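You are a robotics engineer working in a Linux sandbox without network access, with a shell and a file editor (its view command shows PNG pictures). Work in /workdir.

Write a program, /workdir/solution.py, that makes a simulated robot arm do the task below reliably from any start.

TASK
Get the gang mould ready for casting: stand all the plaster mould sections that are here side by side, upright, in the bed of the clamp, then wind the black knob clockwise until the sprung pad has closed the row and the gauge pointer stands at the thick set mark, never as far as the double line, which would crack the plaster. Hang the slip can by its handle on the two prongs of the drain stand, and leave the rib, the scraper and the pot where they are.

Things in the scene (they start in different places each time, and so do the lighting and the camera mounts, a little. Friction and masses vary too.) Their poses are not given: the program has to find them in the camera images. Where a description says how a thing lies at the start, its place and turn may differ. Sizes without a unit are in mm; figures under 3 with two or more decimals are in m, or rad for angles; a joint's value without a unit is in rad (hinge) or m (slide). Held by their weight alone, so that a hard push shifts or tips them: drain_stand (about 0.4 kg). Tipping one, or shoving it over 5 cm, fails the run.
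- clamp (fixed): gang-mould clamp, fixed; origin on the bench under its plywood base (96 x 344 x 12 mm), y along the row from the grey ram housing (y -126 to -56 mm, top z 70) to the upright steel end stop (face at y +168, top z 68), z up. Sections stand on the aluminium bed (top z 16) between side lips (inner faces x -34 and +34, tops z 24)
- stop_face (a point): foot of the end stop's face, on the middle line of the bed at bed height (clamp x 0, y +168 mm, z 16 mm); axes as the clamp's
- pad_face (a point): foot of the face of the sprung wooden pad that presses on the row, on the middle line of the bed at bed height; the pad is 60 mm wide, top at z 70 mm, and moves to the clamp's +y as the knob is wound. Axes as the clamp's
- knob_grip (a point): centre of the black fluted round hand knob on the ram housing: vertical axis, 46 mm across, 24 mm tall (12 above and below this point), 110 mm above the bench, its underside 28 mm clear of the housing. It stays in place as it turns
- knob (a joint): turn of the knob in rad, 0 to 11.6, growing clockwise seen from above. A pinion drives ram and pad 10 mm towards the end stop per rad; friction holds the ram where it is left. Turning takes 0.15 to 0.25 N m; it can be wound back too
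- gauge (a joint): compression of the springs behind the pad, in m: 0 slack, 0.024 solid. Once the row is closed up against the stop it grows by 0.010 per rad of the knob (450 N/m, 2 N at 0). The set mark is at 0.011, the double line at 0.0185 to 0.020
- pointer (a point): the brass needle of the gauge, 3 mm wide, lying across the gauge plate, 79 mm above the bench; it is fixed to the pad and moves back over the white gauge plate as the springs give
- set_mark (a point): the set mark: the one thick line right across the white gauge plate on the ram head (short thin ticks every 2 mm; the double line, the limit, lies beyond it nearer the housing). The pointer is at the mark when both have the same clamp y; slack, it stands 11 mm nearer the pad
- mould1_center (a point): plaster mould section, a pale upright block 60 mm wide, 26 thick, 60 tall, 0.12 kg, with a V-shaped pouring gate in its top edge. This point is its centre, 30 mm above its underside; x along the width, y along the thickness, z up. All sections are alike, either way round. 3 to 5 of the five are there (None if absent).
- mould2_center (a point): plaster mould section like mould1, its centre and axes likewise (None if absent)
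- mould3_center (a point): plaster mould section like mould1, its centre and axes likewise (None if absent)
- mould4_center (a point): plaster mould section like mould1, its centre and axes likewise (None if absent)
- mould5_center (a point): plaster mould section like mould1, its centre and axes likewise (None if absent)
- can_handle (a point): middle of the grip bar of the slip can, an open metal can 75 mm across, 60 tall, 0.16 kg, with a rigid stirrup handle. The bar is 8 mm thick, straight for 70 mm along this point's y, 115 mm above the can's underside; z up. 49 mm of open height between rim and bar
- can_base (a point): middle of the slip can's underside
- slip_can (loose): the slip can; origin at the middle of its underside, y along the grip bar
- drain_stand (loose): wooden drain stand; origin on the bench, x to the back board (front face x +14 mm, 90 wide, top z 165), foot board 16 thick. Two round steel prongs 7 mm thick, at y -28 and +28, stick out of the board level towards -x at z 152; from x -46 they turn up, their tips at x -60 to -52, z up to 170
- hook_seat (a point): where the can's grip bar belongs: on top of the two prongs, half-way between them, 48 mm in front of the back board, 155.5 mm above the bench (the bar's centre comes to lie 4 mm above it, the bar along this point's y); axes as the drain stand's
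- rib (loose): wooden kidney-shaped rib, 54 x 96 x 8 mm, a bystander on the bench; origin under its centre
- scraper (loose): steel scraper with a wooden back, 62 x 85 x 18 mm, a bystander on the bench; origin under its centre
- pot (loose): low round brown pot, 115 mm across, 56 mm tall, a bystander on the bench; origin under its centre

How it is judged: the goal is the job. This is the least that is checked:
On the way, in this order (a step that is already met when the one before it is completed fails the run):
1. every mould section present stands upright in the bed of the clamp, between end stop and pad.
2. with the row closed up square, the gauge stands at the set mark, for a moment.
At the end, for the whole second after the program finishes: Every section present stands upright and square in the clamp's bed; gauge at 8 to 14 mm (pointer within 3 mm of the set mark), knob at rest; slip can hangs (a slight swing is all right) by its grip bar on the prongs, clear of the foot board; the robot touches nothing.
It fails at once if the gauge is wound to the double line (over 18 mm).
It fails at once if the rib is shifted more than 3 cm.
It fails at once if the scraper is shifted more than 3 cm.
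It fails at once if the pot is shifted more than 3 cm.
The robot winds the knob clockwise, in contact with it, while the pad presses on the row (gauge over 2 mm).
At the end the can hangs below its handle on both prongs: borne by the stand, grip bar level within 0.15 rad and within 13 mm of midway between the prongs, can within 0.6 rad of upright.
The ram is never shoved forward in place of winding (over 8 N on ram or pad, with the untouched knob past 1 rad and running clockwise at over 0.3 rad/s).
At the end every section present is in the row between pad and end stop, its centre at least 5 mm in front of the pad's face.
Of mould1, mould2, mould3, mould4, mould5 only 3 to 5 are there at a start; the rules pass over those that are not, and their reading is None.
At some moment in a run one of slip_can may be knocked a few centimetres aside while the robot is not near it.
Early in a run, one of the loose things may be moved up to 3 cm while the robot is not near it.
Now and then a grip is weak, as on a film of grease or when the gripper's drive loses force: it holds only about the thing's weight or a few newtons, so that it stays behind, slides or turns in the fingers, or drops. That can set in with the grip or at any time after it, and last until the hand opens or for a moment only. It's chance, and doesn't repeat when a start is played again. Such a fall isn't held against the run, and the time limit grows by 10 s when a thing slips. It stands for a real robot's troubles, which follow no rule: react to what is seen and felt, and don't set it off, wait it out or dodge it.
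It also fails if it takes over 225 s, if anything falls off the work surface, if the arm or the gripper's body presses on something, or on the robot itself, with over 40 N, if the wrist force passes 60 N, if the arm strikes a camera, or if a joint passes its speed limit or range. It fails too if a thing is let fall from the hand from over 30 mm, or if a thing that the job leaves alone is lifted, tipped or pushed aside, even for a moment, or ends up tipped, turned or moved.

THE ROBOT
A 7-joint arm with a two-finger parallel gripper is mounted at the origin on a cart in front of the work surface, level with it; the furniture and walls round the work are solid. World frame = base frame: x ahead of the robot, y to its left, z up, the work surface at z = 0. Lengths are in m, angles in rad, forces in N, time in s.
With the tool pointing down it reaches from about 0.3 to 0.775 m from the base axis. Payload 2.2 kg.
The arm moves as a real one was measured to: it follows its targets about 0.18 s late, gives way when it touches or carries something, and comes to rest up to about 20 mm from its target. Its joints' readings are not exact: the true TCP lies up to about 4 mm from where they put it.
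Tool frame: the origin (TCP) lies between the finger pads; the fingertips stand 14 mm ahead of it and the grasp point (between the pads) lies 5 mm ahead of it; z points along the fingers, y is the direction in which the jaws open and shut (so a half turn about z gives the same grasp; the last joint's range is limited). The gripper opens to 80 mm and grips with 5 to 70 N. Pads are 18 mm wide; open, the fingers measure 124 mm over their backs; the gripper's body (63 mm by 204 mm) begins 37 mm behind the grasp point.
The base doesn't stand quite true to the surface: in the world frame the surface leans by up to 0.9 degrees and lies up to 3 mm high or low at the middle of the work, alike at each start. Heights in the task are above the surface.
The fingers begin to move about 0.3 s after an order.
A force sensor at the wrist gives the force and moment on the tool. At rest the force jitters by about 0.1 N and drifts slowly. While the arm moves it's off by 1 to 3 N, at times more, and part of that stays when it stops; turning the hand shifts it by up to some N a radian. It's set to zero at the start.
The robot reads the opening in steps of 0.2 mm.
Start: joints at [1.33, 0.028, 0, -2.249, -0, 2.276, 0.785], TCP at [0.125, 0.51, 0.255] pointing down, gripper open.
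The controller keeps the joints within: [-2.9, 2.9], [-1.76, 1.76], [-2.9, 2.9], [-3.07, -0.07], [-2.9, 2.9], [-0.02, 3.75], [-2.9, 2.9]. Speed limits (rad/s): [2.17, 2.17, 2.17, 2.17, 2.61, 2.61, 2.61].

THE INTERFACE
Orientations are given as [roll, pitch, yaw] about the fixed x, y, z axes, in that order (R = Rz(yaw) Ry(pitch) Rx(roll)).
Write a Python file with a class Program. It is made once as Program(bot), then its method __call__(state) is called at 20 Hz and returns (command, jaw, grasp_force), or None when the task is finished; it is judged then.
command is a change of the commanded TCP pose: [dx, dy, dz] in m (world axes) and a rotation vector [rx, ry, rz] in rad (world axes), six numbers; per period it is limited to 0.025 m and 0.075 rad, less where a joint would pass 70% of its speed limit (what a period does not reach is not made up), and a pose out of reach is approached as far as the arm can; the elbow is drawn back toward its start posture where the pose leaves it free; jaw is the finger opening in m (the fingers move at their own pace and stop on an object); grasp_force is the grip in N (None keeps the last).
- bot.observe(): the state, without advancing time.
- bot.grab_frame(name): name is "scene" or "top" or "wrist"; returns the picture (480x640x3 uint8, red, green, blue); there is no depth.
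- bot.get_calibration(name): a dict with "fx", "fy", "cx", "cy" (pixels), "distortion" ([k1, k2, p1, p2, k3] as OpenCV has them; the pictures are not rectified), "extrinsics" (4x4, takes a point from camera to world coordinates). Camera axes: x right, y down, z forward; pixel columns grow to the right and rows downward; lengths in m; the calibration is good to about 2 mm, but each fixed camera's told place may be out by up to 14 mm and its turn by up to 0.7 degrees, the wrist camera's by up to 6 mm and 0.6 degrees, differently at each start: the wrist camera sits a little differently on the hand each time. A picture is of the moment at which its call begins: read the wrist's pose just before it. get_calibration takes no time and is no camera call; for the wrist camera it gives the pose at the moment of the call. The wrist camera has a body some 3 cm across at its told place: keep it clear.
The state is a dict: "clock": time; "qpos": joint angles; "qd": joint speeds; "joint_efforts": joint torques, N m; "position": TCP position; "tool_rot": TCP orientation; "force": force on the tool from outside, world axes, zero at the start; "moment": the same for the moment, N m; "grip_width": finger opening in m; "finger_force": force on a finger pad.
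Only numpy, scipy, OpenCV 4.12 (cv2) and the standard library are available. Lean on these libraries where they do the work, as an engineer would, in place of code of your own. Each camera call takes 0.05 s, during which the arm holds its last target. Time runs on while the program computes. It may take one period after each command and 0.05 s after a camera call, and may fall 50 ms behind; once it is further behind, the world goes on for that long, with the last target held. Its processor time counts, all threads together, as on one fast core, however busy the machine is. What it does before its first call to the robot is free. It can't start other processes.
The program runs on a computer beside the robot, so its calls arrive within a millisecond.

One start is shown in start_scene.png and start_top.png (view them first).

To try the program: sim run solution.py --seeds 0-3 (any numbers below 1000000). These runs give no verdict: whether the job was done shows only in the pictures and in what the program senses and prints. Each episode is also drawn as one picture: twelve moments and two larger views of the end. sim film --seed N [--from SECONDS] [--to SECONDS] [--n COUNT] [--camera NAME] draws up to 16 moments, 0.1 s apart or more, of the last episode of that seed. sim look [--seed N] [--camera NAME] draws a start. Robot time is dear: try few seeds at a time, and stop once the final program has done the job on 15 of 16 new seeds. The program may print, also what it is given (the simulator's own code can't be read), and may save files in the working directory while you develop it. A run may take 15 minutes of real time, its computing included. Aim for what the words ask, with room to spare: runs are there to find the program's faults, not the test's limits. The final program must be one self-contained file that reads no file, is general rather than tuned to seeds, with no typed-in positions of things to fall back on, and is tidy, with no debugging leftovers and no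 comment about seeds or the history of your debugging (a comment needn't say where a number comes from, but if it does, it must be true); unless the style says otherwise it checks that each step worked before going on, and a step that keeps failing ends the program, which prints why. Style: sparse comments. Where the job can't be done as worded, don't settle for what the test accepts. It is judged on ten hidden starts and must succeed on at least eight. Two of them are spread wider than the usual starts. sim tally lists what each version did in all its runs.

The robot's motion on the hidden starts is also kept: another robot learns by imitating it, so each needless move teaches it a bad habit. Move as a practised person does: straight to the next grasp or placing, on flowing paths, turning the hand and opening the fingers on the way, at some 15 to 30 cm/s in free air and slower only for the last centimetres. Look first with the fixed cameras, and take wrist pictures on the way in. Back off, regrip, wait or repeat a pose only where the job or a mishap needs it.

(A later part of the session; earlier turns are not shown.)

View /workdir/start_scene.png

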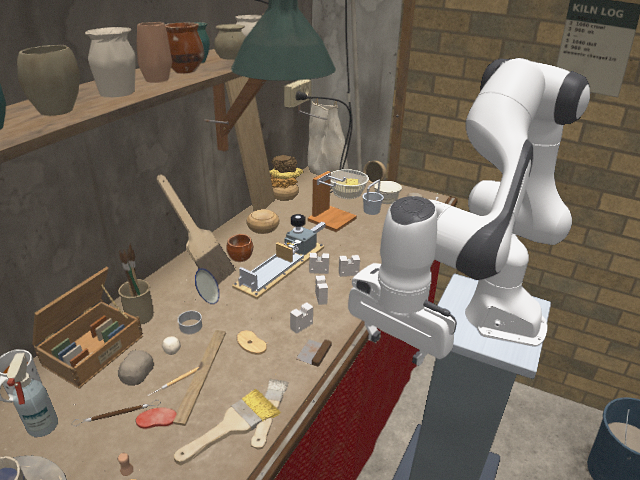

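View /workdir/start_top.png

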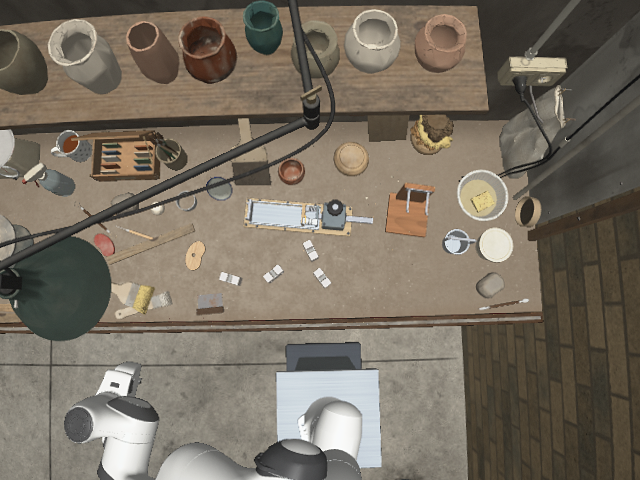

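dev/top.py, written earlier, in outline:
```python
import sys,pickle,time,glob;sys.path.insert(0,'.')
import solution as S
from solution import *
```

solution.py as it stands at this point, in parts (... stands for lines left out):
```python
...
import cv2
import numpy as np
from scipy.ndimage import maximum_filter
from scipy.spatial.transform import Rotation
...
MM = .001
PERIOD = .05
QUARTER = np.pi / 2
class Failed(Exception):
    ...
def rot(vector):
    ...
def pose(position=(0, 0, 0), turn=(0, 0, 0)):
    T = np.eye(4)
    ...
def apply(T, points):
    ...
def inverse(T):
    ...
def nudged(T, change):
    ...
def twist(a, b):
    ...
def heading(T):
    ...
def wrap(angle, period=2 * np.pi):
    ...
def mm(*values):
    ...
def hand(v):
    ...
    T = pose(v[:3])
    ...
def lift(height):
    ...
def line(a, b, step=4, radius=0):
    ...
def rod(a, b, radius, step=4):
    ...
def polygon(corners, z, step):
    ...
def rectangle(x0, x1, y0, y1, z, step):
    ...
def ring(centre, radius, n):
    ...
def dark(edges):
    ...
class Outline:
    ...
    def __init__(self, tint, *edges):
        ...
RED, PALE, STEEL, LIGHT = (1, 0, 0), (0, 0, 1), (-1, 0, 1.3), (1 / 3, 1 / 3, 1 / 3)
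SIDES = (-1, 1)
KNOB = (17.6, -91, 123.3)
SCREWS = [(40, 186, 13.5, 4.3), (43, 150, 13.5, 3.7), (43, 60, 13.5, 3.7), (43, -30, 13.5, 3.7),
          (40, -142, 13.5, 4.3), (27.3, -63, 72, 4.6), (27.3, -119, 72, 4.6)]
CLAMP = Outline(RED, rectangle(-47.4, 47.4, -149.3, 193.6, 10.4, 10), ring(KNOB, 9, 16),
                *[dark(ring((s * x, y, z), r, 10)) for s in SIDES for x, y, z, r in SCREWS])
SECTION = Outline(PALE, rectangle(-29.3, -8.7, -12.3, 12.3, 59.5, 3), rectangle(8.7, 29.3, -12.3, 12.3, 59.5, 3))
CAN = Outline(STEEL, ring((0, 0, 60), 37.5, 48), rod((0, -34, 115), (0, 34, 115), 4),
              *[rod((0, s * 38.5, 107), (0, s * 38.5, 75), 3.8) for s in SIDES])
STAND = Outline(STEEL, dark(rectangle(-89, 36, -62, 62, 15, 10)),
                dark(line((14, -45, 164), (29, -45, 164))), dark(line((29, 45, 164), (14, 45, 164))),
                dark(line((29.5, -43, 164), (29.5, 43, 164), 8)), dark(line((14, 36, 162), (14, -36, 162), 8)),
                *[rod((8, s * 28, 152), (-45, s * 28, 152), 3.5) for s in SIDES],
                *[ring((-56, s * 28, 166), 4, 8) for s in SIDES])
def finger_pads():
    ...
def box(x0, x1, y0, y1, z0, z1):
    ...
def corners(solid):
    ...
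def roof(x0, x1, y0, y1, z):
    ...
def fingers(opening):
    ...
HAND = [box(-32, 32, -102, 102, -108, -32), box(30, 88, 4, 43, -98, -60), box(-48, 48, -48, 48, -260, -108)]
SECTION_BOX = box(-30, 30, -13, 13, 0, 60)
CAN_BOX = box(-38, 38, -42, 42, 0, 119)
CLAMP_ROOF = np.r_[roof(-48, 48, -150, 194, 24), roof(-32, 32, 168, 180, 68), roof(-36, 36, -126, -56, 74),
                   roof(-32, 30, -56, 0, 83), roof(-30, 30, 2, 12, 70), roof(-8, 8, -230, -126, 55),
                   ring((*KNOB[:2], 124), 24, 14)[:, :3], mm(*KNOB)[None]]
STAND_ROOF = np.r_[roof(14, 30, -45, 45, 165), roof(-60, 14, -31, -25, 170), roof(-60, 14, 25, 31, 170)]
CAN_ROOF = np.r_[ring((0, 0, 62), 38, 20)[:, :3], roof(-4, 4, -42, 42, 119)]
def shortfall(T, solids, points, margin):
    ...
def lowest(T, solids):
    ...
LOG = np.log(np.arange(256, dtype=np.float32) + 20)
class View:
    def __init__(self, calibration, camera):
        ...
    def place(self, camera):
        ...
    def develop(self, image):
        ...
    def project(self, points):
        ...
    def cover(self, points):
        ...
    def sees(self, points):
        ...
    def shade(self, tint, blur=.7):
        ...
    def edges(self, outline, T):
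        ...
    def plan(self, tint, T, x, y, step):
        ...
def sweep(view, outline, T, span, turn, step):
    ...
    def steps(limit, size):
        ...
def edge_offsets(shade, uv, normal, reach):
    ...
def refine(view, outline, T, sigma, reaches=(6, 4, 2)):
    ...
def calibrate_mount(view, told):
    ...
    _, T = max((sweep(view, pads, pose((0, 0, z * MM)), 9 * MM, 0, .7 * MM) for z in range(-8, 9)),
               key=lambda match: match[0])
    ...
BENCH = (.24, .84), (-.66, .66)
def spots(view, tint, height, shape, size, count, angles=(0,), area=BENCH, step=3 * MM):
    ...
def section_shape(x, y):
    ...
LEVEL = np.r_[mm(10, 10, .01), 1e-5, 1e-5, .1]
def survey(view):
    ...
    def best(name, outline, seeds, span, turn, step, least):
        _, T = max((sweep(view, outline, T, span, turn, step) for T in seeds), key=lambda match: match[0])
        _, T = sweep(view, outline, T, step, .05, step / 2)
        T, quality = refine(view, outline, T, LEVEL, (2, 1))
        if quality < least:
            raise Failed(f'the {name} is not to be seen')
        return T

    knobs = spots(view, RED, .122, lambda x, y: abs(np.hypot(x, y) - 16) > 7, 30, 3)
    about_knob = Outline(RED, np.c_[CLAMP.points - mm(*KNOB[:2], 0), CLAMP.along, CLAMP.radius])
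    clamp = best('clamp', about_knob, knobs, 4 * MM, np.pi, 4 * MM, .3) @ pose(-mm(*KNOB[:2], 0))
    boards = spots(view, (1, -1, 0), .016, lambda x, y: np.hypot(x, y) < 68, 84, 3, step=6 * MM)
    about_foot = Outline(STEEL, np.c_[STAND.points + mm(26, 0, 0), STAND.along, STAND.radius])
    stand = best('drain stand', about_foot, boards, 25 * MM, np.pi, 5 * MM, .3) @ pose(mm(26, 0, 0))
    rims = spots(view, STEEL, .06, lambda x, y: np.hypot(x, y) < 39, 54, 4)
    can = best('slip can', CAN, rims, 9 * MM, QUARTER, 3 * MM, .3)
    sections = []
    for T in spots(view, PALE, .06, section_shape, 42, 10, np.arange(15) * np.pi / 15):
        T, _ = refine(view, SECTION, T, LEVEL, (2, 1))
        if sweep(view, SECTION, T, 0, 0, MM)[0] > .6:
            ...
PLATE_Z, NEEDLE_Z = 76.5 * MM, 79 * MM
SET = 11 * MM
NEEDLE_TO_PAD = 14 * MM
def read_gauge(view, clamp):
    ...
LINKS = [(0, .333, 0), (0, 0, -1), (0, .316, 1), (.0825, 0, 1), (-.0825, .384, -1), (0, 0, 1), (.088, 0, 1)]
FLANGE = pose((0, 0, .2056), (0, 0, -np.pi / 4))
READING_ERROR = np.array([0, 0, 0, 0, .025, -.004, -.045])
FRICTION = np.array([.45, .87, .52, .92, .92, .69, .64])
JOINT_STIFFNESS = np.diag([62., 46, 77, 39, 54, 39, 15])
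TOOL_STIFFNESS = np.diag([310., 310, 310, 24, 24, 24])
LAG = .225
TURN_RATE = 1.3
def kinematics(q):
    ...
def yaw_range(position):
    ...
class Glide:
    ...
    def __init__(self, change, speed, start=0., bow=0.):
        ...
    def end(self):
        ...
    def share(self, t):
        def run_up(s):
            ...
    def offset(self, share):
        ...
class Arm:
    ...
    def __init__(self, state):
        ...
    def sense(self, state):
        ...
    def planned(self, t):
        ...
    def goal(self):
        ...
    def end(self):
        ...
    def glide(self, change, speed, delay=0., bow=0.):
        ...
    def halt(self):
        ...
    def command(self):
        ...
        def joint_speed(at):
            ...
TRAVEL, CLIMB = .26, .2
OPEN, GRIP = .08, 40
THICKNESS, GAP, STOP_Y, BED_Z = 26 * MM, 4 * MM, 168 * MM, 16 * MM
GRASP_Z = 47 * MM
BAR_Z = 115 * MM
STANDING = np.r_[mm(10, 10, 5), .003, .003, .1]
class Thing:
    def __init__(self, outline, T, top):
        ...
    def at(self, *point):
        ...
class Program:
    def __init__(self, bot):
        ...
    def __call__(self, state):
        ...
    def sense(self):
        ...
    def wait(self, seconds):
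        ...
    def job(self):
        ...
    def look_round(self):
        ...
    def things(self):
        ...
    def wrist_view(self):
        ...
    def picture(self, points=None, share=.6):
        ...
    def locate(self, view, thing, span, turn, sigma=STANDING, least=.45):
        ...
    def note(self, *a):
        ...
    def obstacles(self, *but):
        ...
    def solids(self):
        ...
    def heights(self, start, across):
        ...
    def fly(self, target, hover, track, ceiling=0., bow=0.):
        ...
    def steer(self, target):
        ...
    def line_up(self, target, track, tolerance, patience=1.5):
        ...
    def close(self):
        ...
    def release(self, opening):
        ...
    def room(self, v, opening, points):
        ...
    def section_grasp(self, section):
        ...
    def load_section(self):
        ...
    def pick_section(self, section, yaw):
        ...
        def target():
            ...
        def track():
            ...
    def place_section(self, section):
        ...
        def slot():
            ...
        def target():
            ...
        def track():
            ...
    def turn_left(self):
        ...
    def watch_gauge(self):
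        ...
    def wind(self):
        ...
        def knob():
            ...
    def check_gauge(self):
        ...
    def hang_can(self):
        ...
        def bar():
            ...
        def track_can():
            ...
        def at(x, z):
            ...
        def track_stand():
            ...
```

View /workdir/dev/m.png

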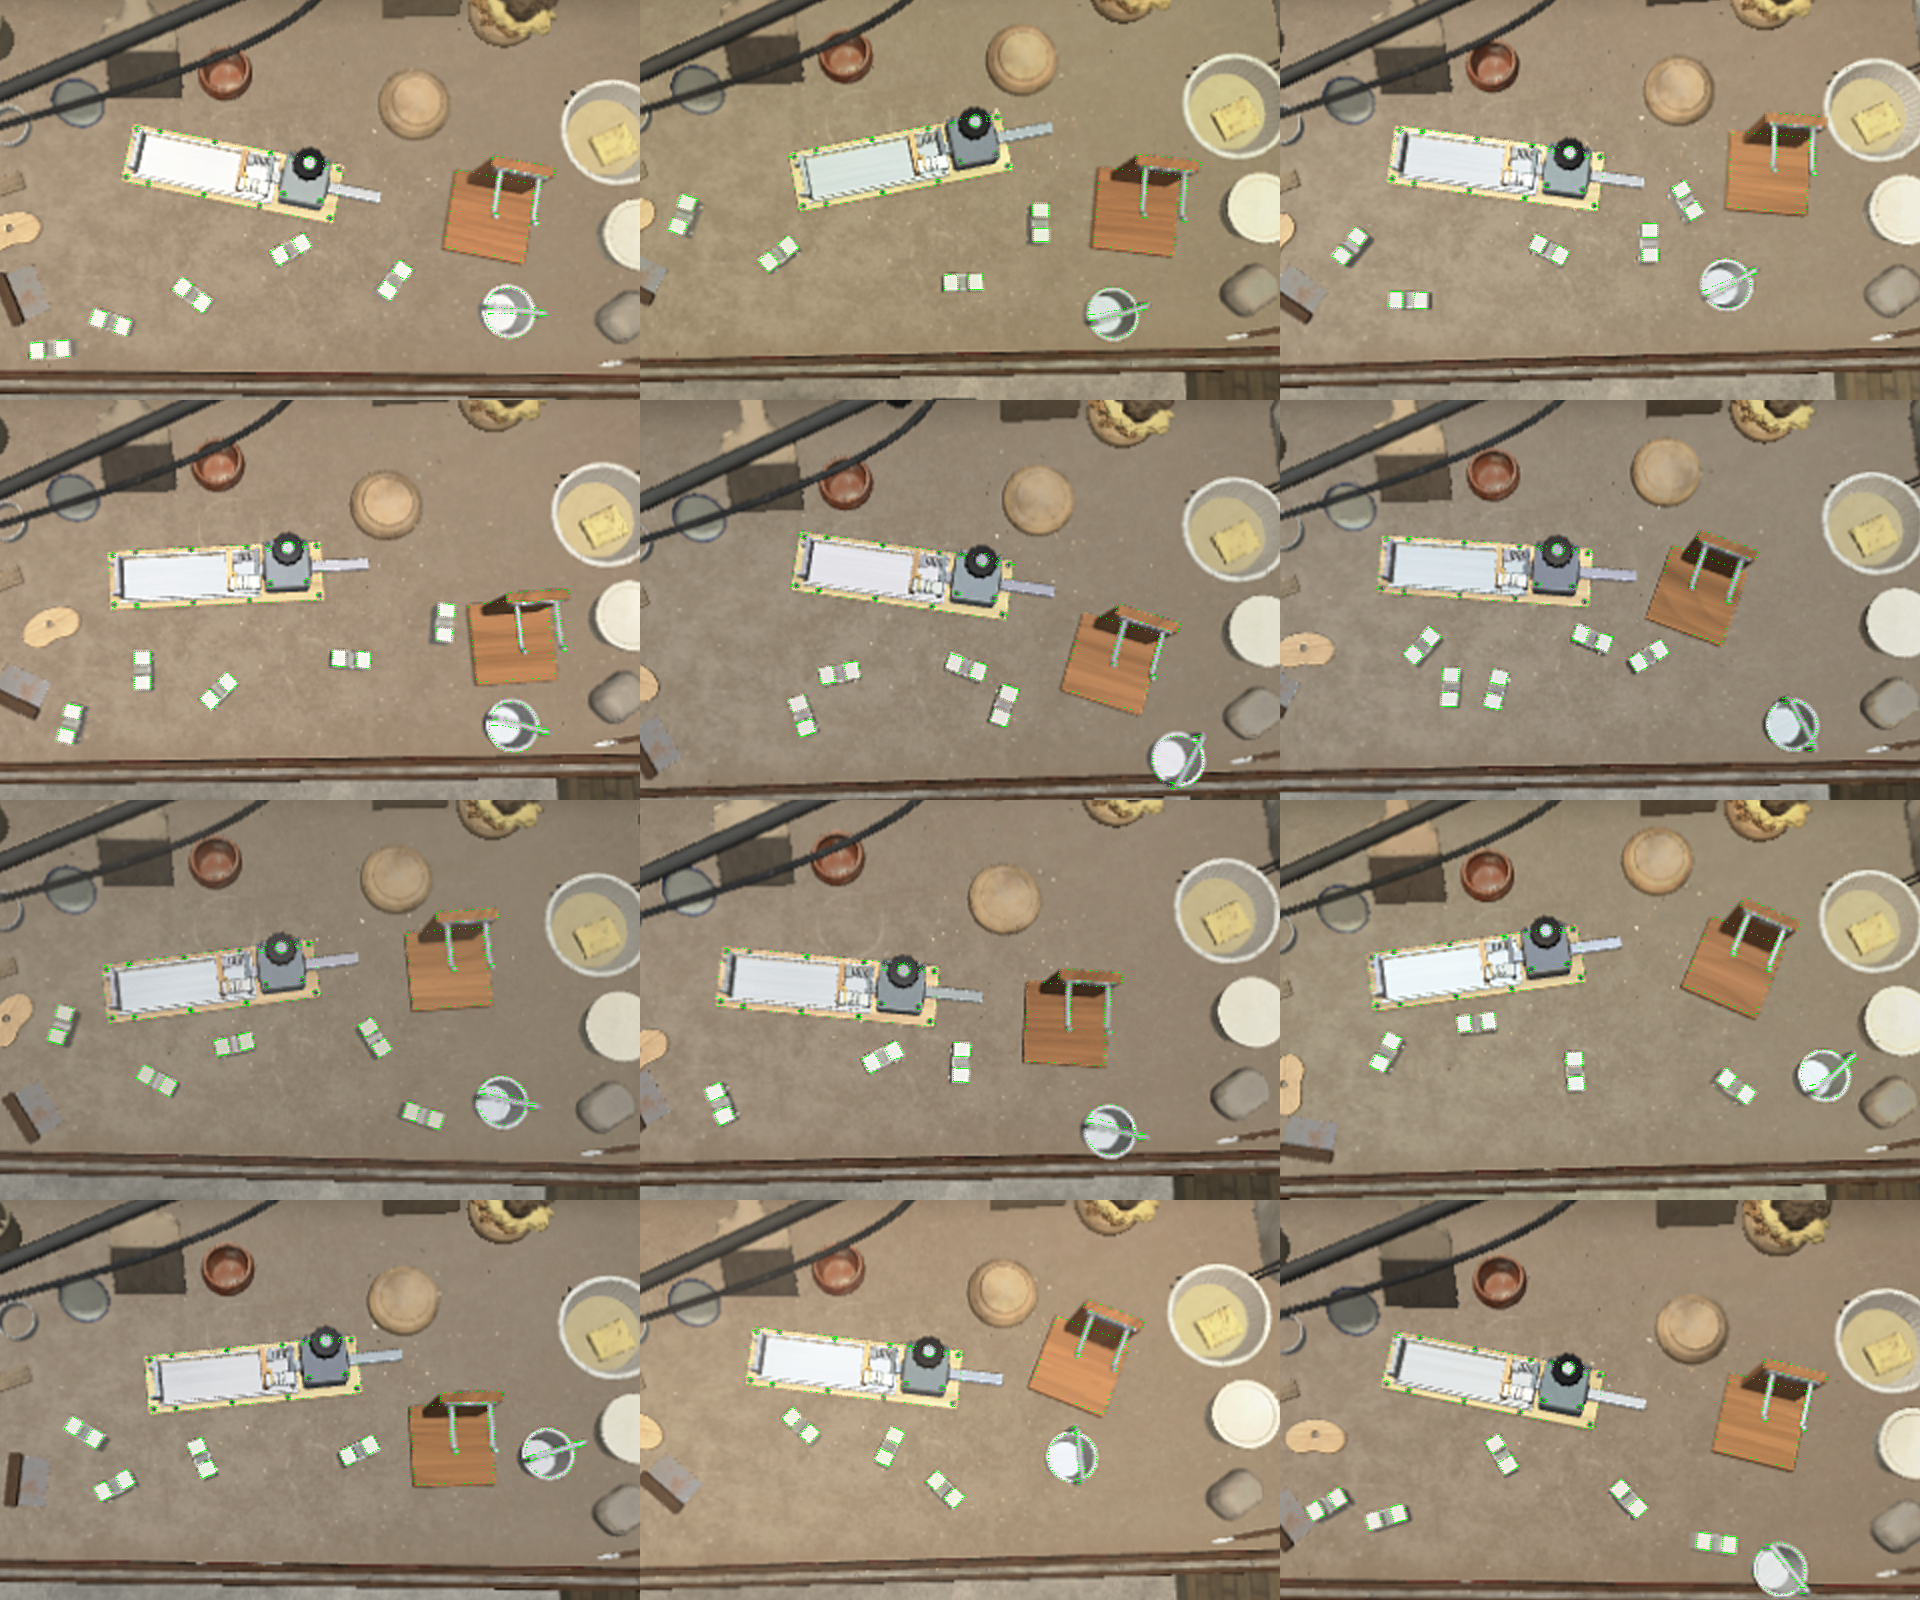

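```bash
cd /workdir; sed -i 's/sweep(view, SECTION, T, 0, 0, MM)\[0\] > .6/sweep(view, SECTION, T, 0, 0, MM)[0] > .7/' solution.py; cat > dev/rec.py <<'E'
import sys,os,pickle,time,traceback;sys.path.insert(0,'/workdir')
import numpy as np
import solution as S
class Bot:
    def __init__(s,b): s.b=b;s.last=None
    def observe(s): return s.b.observe()
    def get_calibration(s,n): return s.b.get_calibration(n)
    def grab_frame(s,n): s.last=s.b.grab_frame(n);return s.last
class Program(S.Program):
    def __init__(s,bot):
        super().__init__(Bot(bot));s.log=[];s.notes=[]
    def name(s,t):
        for n in ('clamp','stand','can'):
            if t is getattr(s,n): return n
        return f's{s.sections.index(t)}'
    def note(s,tag,view,*a):
        if view is None: return
        a=[(s.name(x) if isinstance(x,S.Thing) else x) for x in a]
        s.notes.append(dict(t=s.arm.now,tag=tag,im=s.bot.last,K=view.K,P=view.P,eye=view.eye,dist=view.distortion,open=np.packbits(view.open),a=a,pose=s.arm.pose,mount=s.mount,q=s.state['qpos'],clamp=s.clamp.T))
    def __call__(s,st):
        t=time.process_time()
        try: r=super().__call__(st)
        except Exception: traceback.print_exc(file=sys.stdout);r=None
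        g=s.steps;stack=[]
        while g is not None and getattr(g,'gi_frame',None): stack.append(g.gi_frame.f_code.co_name);g=g.gi_yieldfrom
        s.log.append(dict(st=s.state,pose=s.arm.pose,err=getattr(s.arm,'error',np.zeros(6)),plan=s.arm.planned(s.arm.now),jaw=s.jaw,stack='/'.join(stack[1:]),cpu=time.process_time()-t,cmd=r and r[0]))
        if r is None:
            pickle.dump((s.log,s.notes),open('/workdir/data/last.pkl','wb'))
        return r
E
cat > dev/go.sh <<'E'
#!/bin/bash
cd /workdir
for s in "$@"; do rm -f data/last.pkl; sim run ${PROG:-dev/rec.py} --seeds $s | grep -v "^1 run"; mv data/last.pkl data/run$s.pkl; done
E
chmod +x dev/go.sh; cat > dev/show.py <<'E'
import sys,pickle;sys.path.insert(0,'.');sys.path.insert(0,'dev')
from top import *
import solution as S
def mkview(n):
    v=View.__new__(View);v.K,v.P,v.eye,v.distortion=n['K'],n['P'],n['eye'],n['dist'];v.open=np.unpackbits(n['open']).reshape(480,640);return v.develop(n['im'])
def outl(name): return {'clamp':CLAMP,'stand':STAND,'can':CAN}.get(name,SECTION)
def rv(T): return Rotation.from_matrix(T[:3,:3]).as_euler('xyz')
if __name__=='__main__':
    log,notes=pickle.load(open(f'data/run{sys.argv[1]}.pkl','rb'));mode=sys.argv[2]
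    a,b=(float(sys.argv[3]),float(sys.argv[4])) if len(sys.argv)>4 else (0,999)
    if mode=='log':
        k=int(sys.argv[5]) if len(sys.argv)>5 else 1;prev=None
        for l in log[::k]:
            st=l['st']
            if a<=st['clock']<=b:
                v=np.linalg.norm(kinematics(st['qpos'])[1][:3]@st['qd'])
                print(f"{st['clock']:.2f}",l['pose'][:3,3]*1000,f"{heading(l['pose']):.2f} v{v*100:.0f}",l['err'][:3]*1000,'F',st['force'],f"Mz{st['moment'][2]:.2f} w{st['grip_width']*1000:.1f} f{st['finger_force']:.0f} cpu{l['cpu']*1000:.0f}",l['stack'])
    if mode=='phases':
        prev=None
        for l in log:
            if l['stack']!=prev: print(f"{l['st']['clock']:.2f}",l['stack'],l['err'][:3]*1000);prev=l['stack']
    if mode in('notes','pics'):
        ns=[n for n in notes if a<=n['t']<=b and (len(sys.argv)<6 or n['tag'] in sys.argv[5].split(','))]
        if mode=='notes':
          for n in ns:
            x=n['a']
            if len(x)==3: print(f"{n['t']:.2f}",n['tag'],x[0],x[1][:3,3]*1000,rv(x[1])*1000,round(float(x[2]),2),'tcp',n['pose'][:3,3]*1000,(inverse(n['clamp'])@x[1])[:3,3]*1000 if n['tag']=='placed' else '')
            else: print(f"{n['t']:.2f}",n['tag'],x[0] and np.array(x[0])*1000 if n['tag']=='gauge' else x)
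        else:
            ims=[]
            for n in [ns[i] for i in sorted(set(np.linspace(0,len(ns)-1,12).astype(int)))]:
                x=n['a'];v=mkview(n);im=draw(v,[(outl(x[0]),x[1])] if len(x)==3 else [],1);im[v.open==0]=im[v.open==0]*.8+[40,0,0]
                cv2.putText(im,f"{n['t']:.2f} {n['tag']}",(5,20),0,.6,(0,255,255),2);ims.append(im)
            while len(ims)%3:ims.append(ims[0]*0)
            cv2.imwrite('dev/m.png',np.vstack([np.hstack(ims[i:i+3]) for i in range(0,len(ims),3)]))
E
dev/go.sh 4; python3 dev/show.py 4 phases; python3 dev/show.py 4 notes
```

```text
seed 4: ran (15.42 s, 0.38 s of it while the program computed)
  peaks (forces smoothed over 0.04 s; joint_speed as a share of its limit): {'wrist_N': 7.11, 'joint_speed': 0.51}
  printed:
    Stopped: dropped a section
seed 4 drawn, picture: /workdir/pics/film_29_4.png
0.47  [-0.  0.  0.]
0.53 load_section/pick_section/fly [-0.  0.  0.]
2.98 load_section/pick_section [-0.4 -0.5  0.2]
3.73 load_section/pick_section/close/wait [ 0.1 -2.5 -6.5]
4.08 load_section/pick_section/close [-1.8 -3.5  1.7]
4.33 load_section/place_section/fly [-2.3 -1.9  1.9]
5.88 load_section/place_section/line_up [11.9  3.2 -3.3]
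6.62 load_section/place_section [0.3 1.2 2. ]
7.53 load_section/place_section/release [ 3.2  1.1 -0.9]
7.92 load_section/pick_section/fly [ 1.8  0.5 -2.4]
9.68 load_section/pick_section [-0.  -1.8 -3.5]
10.43 load_section/pick_section/close/wait [-0.1  1.2 -6.8]
10.78 load_section/pick_section/close [-3.5 -1.3 -0.3]
11.03 load_section/place_section/fly [-3.3 -1.3 -0.1]
12.57 load_section/place_section/line_up [22.6  2.5 -0.3]
13.28 load_section/place_section [-2.6  0.6  0.7]
14.12  [ 1.9  0.2 -1.6]
2.67 locate s2 [413.6 172.3  -1.5] [ -0.1  -0.  309.2] 0.81 tcp [394.2 187.8 123.1] 
2.88 locate s2 [413.1 170.8  -3. ] [ -0.2  -0.1 313.7] 0.73 tcp [406.3 173.3 114.5] 
3.08 locate s2 [413.1 170.8  -3.1] [ -0.3  -0.1 313.1] 0.73 tcp [406.6 179.1 112.3] 
3.27 locate s2 [413.3 170.7  -3.9] [ -0.5  -0.2 313.5] 0.73 tcp [411.3 172.   88.4] 
3.48 locate s2 [413.5 170.5  -4.9] [ -0.7  -0.3 320.2] 0.6 tcp [413.3 171.8  65.2] 
3.67 locate s2 [413.4 170.4  -5.3] [ -0.9  -0.5 321.8] 0.62 tcp [413.1 174.8  59.5] 
5.38 held s2 [503.5 153.8  87.8] [   -3.9     5.8 -3019. ] 0.0 tcp [503.1 154.9 135.2] 
5.38 locate clamp [626.4 -11.   -2.6] [  -0.9   -0.2 -173.8] 0.66 tcp [503.1 154.9 135.2] 
5.58 held s2 [550.  149.1  79.3] [    0.5     0.4 -3122.9] 0.0 tcp [549.9 150.4 126.7] 
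5.58 locate clamp [627.1 -10.7  -0. ] [  -3.3   -3.3 -170.6] 0.78 tcp [549.9 150.4 126.7] 
5.78 held s2 [601.7 143.1  82.2] [   0.2    0.4 3056.8] 0.0 tcp [601.8 144.4 129.6] 
5.78 locate clamp [627.8 -10.9  -1.3] [  -5.4   -4.7 -171.7] 0.89 tcp [601.8 144.4 129.6] 
5.97 held s2 [640.  132.6  75.5] [   3.3    1.  2982.7] 0.0 tcp [640.2 134.  122.9] 
5.97 locate clamp [627.7 -10.7  -1.8] [  -6.2   -5.5 -171.8] 0.93 tcp [640.2 134.  122.9] 
6.17 held s2 [646.6 134.   43. ] [   8.    -6.9 2972.5] 0.0 tcp [647.2 135.6  90.3] 
6.17 locate clamp [628.  -10.6  -1.6] [  -6.5   -5.7 -170.8] 0.84 tcp [647.2 135.6  90.3] 
7.92 placed s2 [650.2 137.3  13.4] [  -6.5   -5.7 -170.8] 0.0 tcp [652.1 139.1  62.2] [ -3.2 149.4  16. ]
9.28 locate s0 [478.9 112.5  -2.1] [   0.2   -0.  1728.2] 0.7 tcp [517.5 122.4 114.8] 
9.47 locate s0 [477.1 112.4  -3.9] [   0.4   -0.  1724.1] 0.88 tcp [487.8 118.9 114.8] 
9.68 locate s0 [477.4 112.7  -2.8] [   0.4    0.1 1732.6] 0.73 tcp [476.3 116.1 115.5] 
9.88 locate s0 [477.4 112.6  -3. ] [   0.5    0.1 1732.8] 0.73 tcp [477.4 111.9  97. ] 
10.07 locate s0 [477.5 112.5  -3.7] [   0.7    0.3 1734.6] 0.72 tcp [475.5 111.1  70.4] 
10.28 locate s0 [477.2 112.5  -4.1] [   0.9    0.4 1736.7] 0.68 tcp [479.6 114.7  69. ] 
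11.88 held s0 [521.2 109.1  82. ] [  -6.6   -3.6 2077.7] 0.0 tcp [524.6 110.8 130.3] 
11.88 locate clamp [627.5 -10.4  -2.5] [  -6.7  -10.2 -171.3] 0.93 tcp [524.6 110.8 130.3] 
12.07 held s0 [548.4 106.7  93.6] [  -4.2   -0.2 2293.5] 0.0 tcp [551.3 109.3 142. ] 
12.07 locate clamp [627.6 -10.4  -2.4] [  -7.5   -9.7 -171.1] 0.78 tcp [551.3 109.3 142. ] 
12.07 locate s2 [650.7 135.6  14.4] [  -6.5   -5.7 -175.3] 0.78 tcp [551.3 109.3 142. ] 
12.28 held s0 [576.1 106.9  88.2] [   0.3   -0.8 2504. ] 0.0 tcp [578.6 110.3 136.5] 
12.28 locate clamp [627.8 -10.5  -2.1] [  -6.8  -11.2 -171.1] 0.79 tcp [578.6 110.3 136.5] 
12.28 locate s2 [650.1 135.8  15.5] [  -6.4   -5.7 -170.5] 0.53 tcp [578.6 110.3 136.5] 
12.47 held s0 [605.  105.1  85.7] [   5.3   -7.9 2715.5] 0.0 tcp [607.2 108.9 134. ] 
12.47 locate clamp [627.9 -10.6  -2. ] [  -6.1  -10.7 -170.7] 0.9 tcp [607.2 108.9 134. ] 
12.47 locate s2 [651.2 136.   13. ] [  -6.4   -5.6 -174.3] 0.77 tcp [607.2 108.9 134. ] 
12.68 held s0 [632.  101.4  78.4] [   6.4  -10.9 2911.6] 0.0 tcp [633.5 105.7 126.7] 
12.68 locate clamp [627.8 -10.7  -2.4] [  -4.7  -10.4 -170.8] 0.84 tcp [633.5 105.7 126.7] 
12.68 locate s2 [650.9 136.   13. ] [  -6.4   -5.7 -172.9] 0.67 tcp [633.5 105.7 126.7] 
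12.88 held s0 [641.7 101.   42.6] [   5.4  -10.  2956. ] 0.0 tcp [643.  105.3  90.9] 
12.88 locate clamp [628.1 -10.5  -2.1] [  -4.6  -10.2 -170.4] 0.81 tcp [643.  105.3  90.9] 
12.88 locate s2 [651.1 136.3  13. ] [  -6.4   -5.8 -173.2] 0.83 tcp [643.  105.3  90.9] 
13.07 held s0 [644.1 104.6  24. ] [   3.5   -7.6 2965.5] 0.0 tcp [645.2 108.8  72.3] 
13.07 locate clamp [628.3 -10.4  -1.5] [  -4.9  -10.3 -170.9] 0.78 tcp [645.2 108.8  72.3] 
13.28 held s0 [650.7 105.5  30.3] [  -1.1    5.9 2969.3] 0.0 tcp [651.2 109.6  78.7] 
13.28 locate clamp [628.  -10.4  -1.7] [  -5.5   -9.8 -170.8] 0.8 tcp [651.2 109.6  78.7]
```

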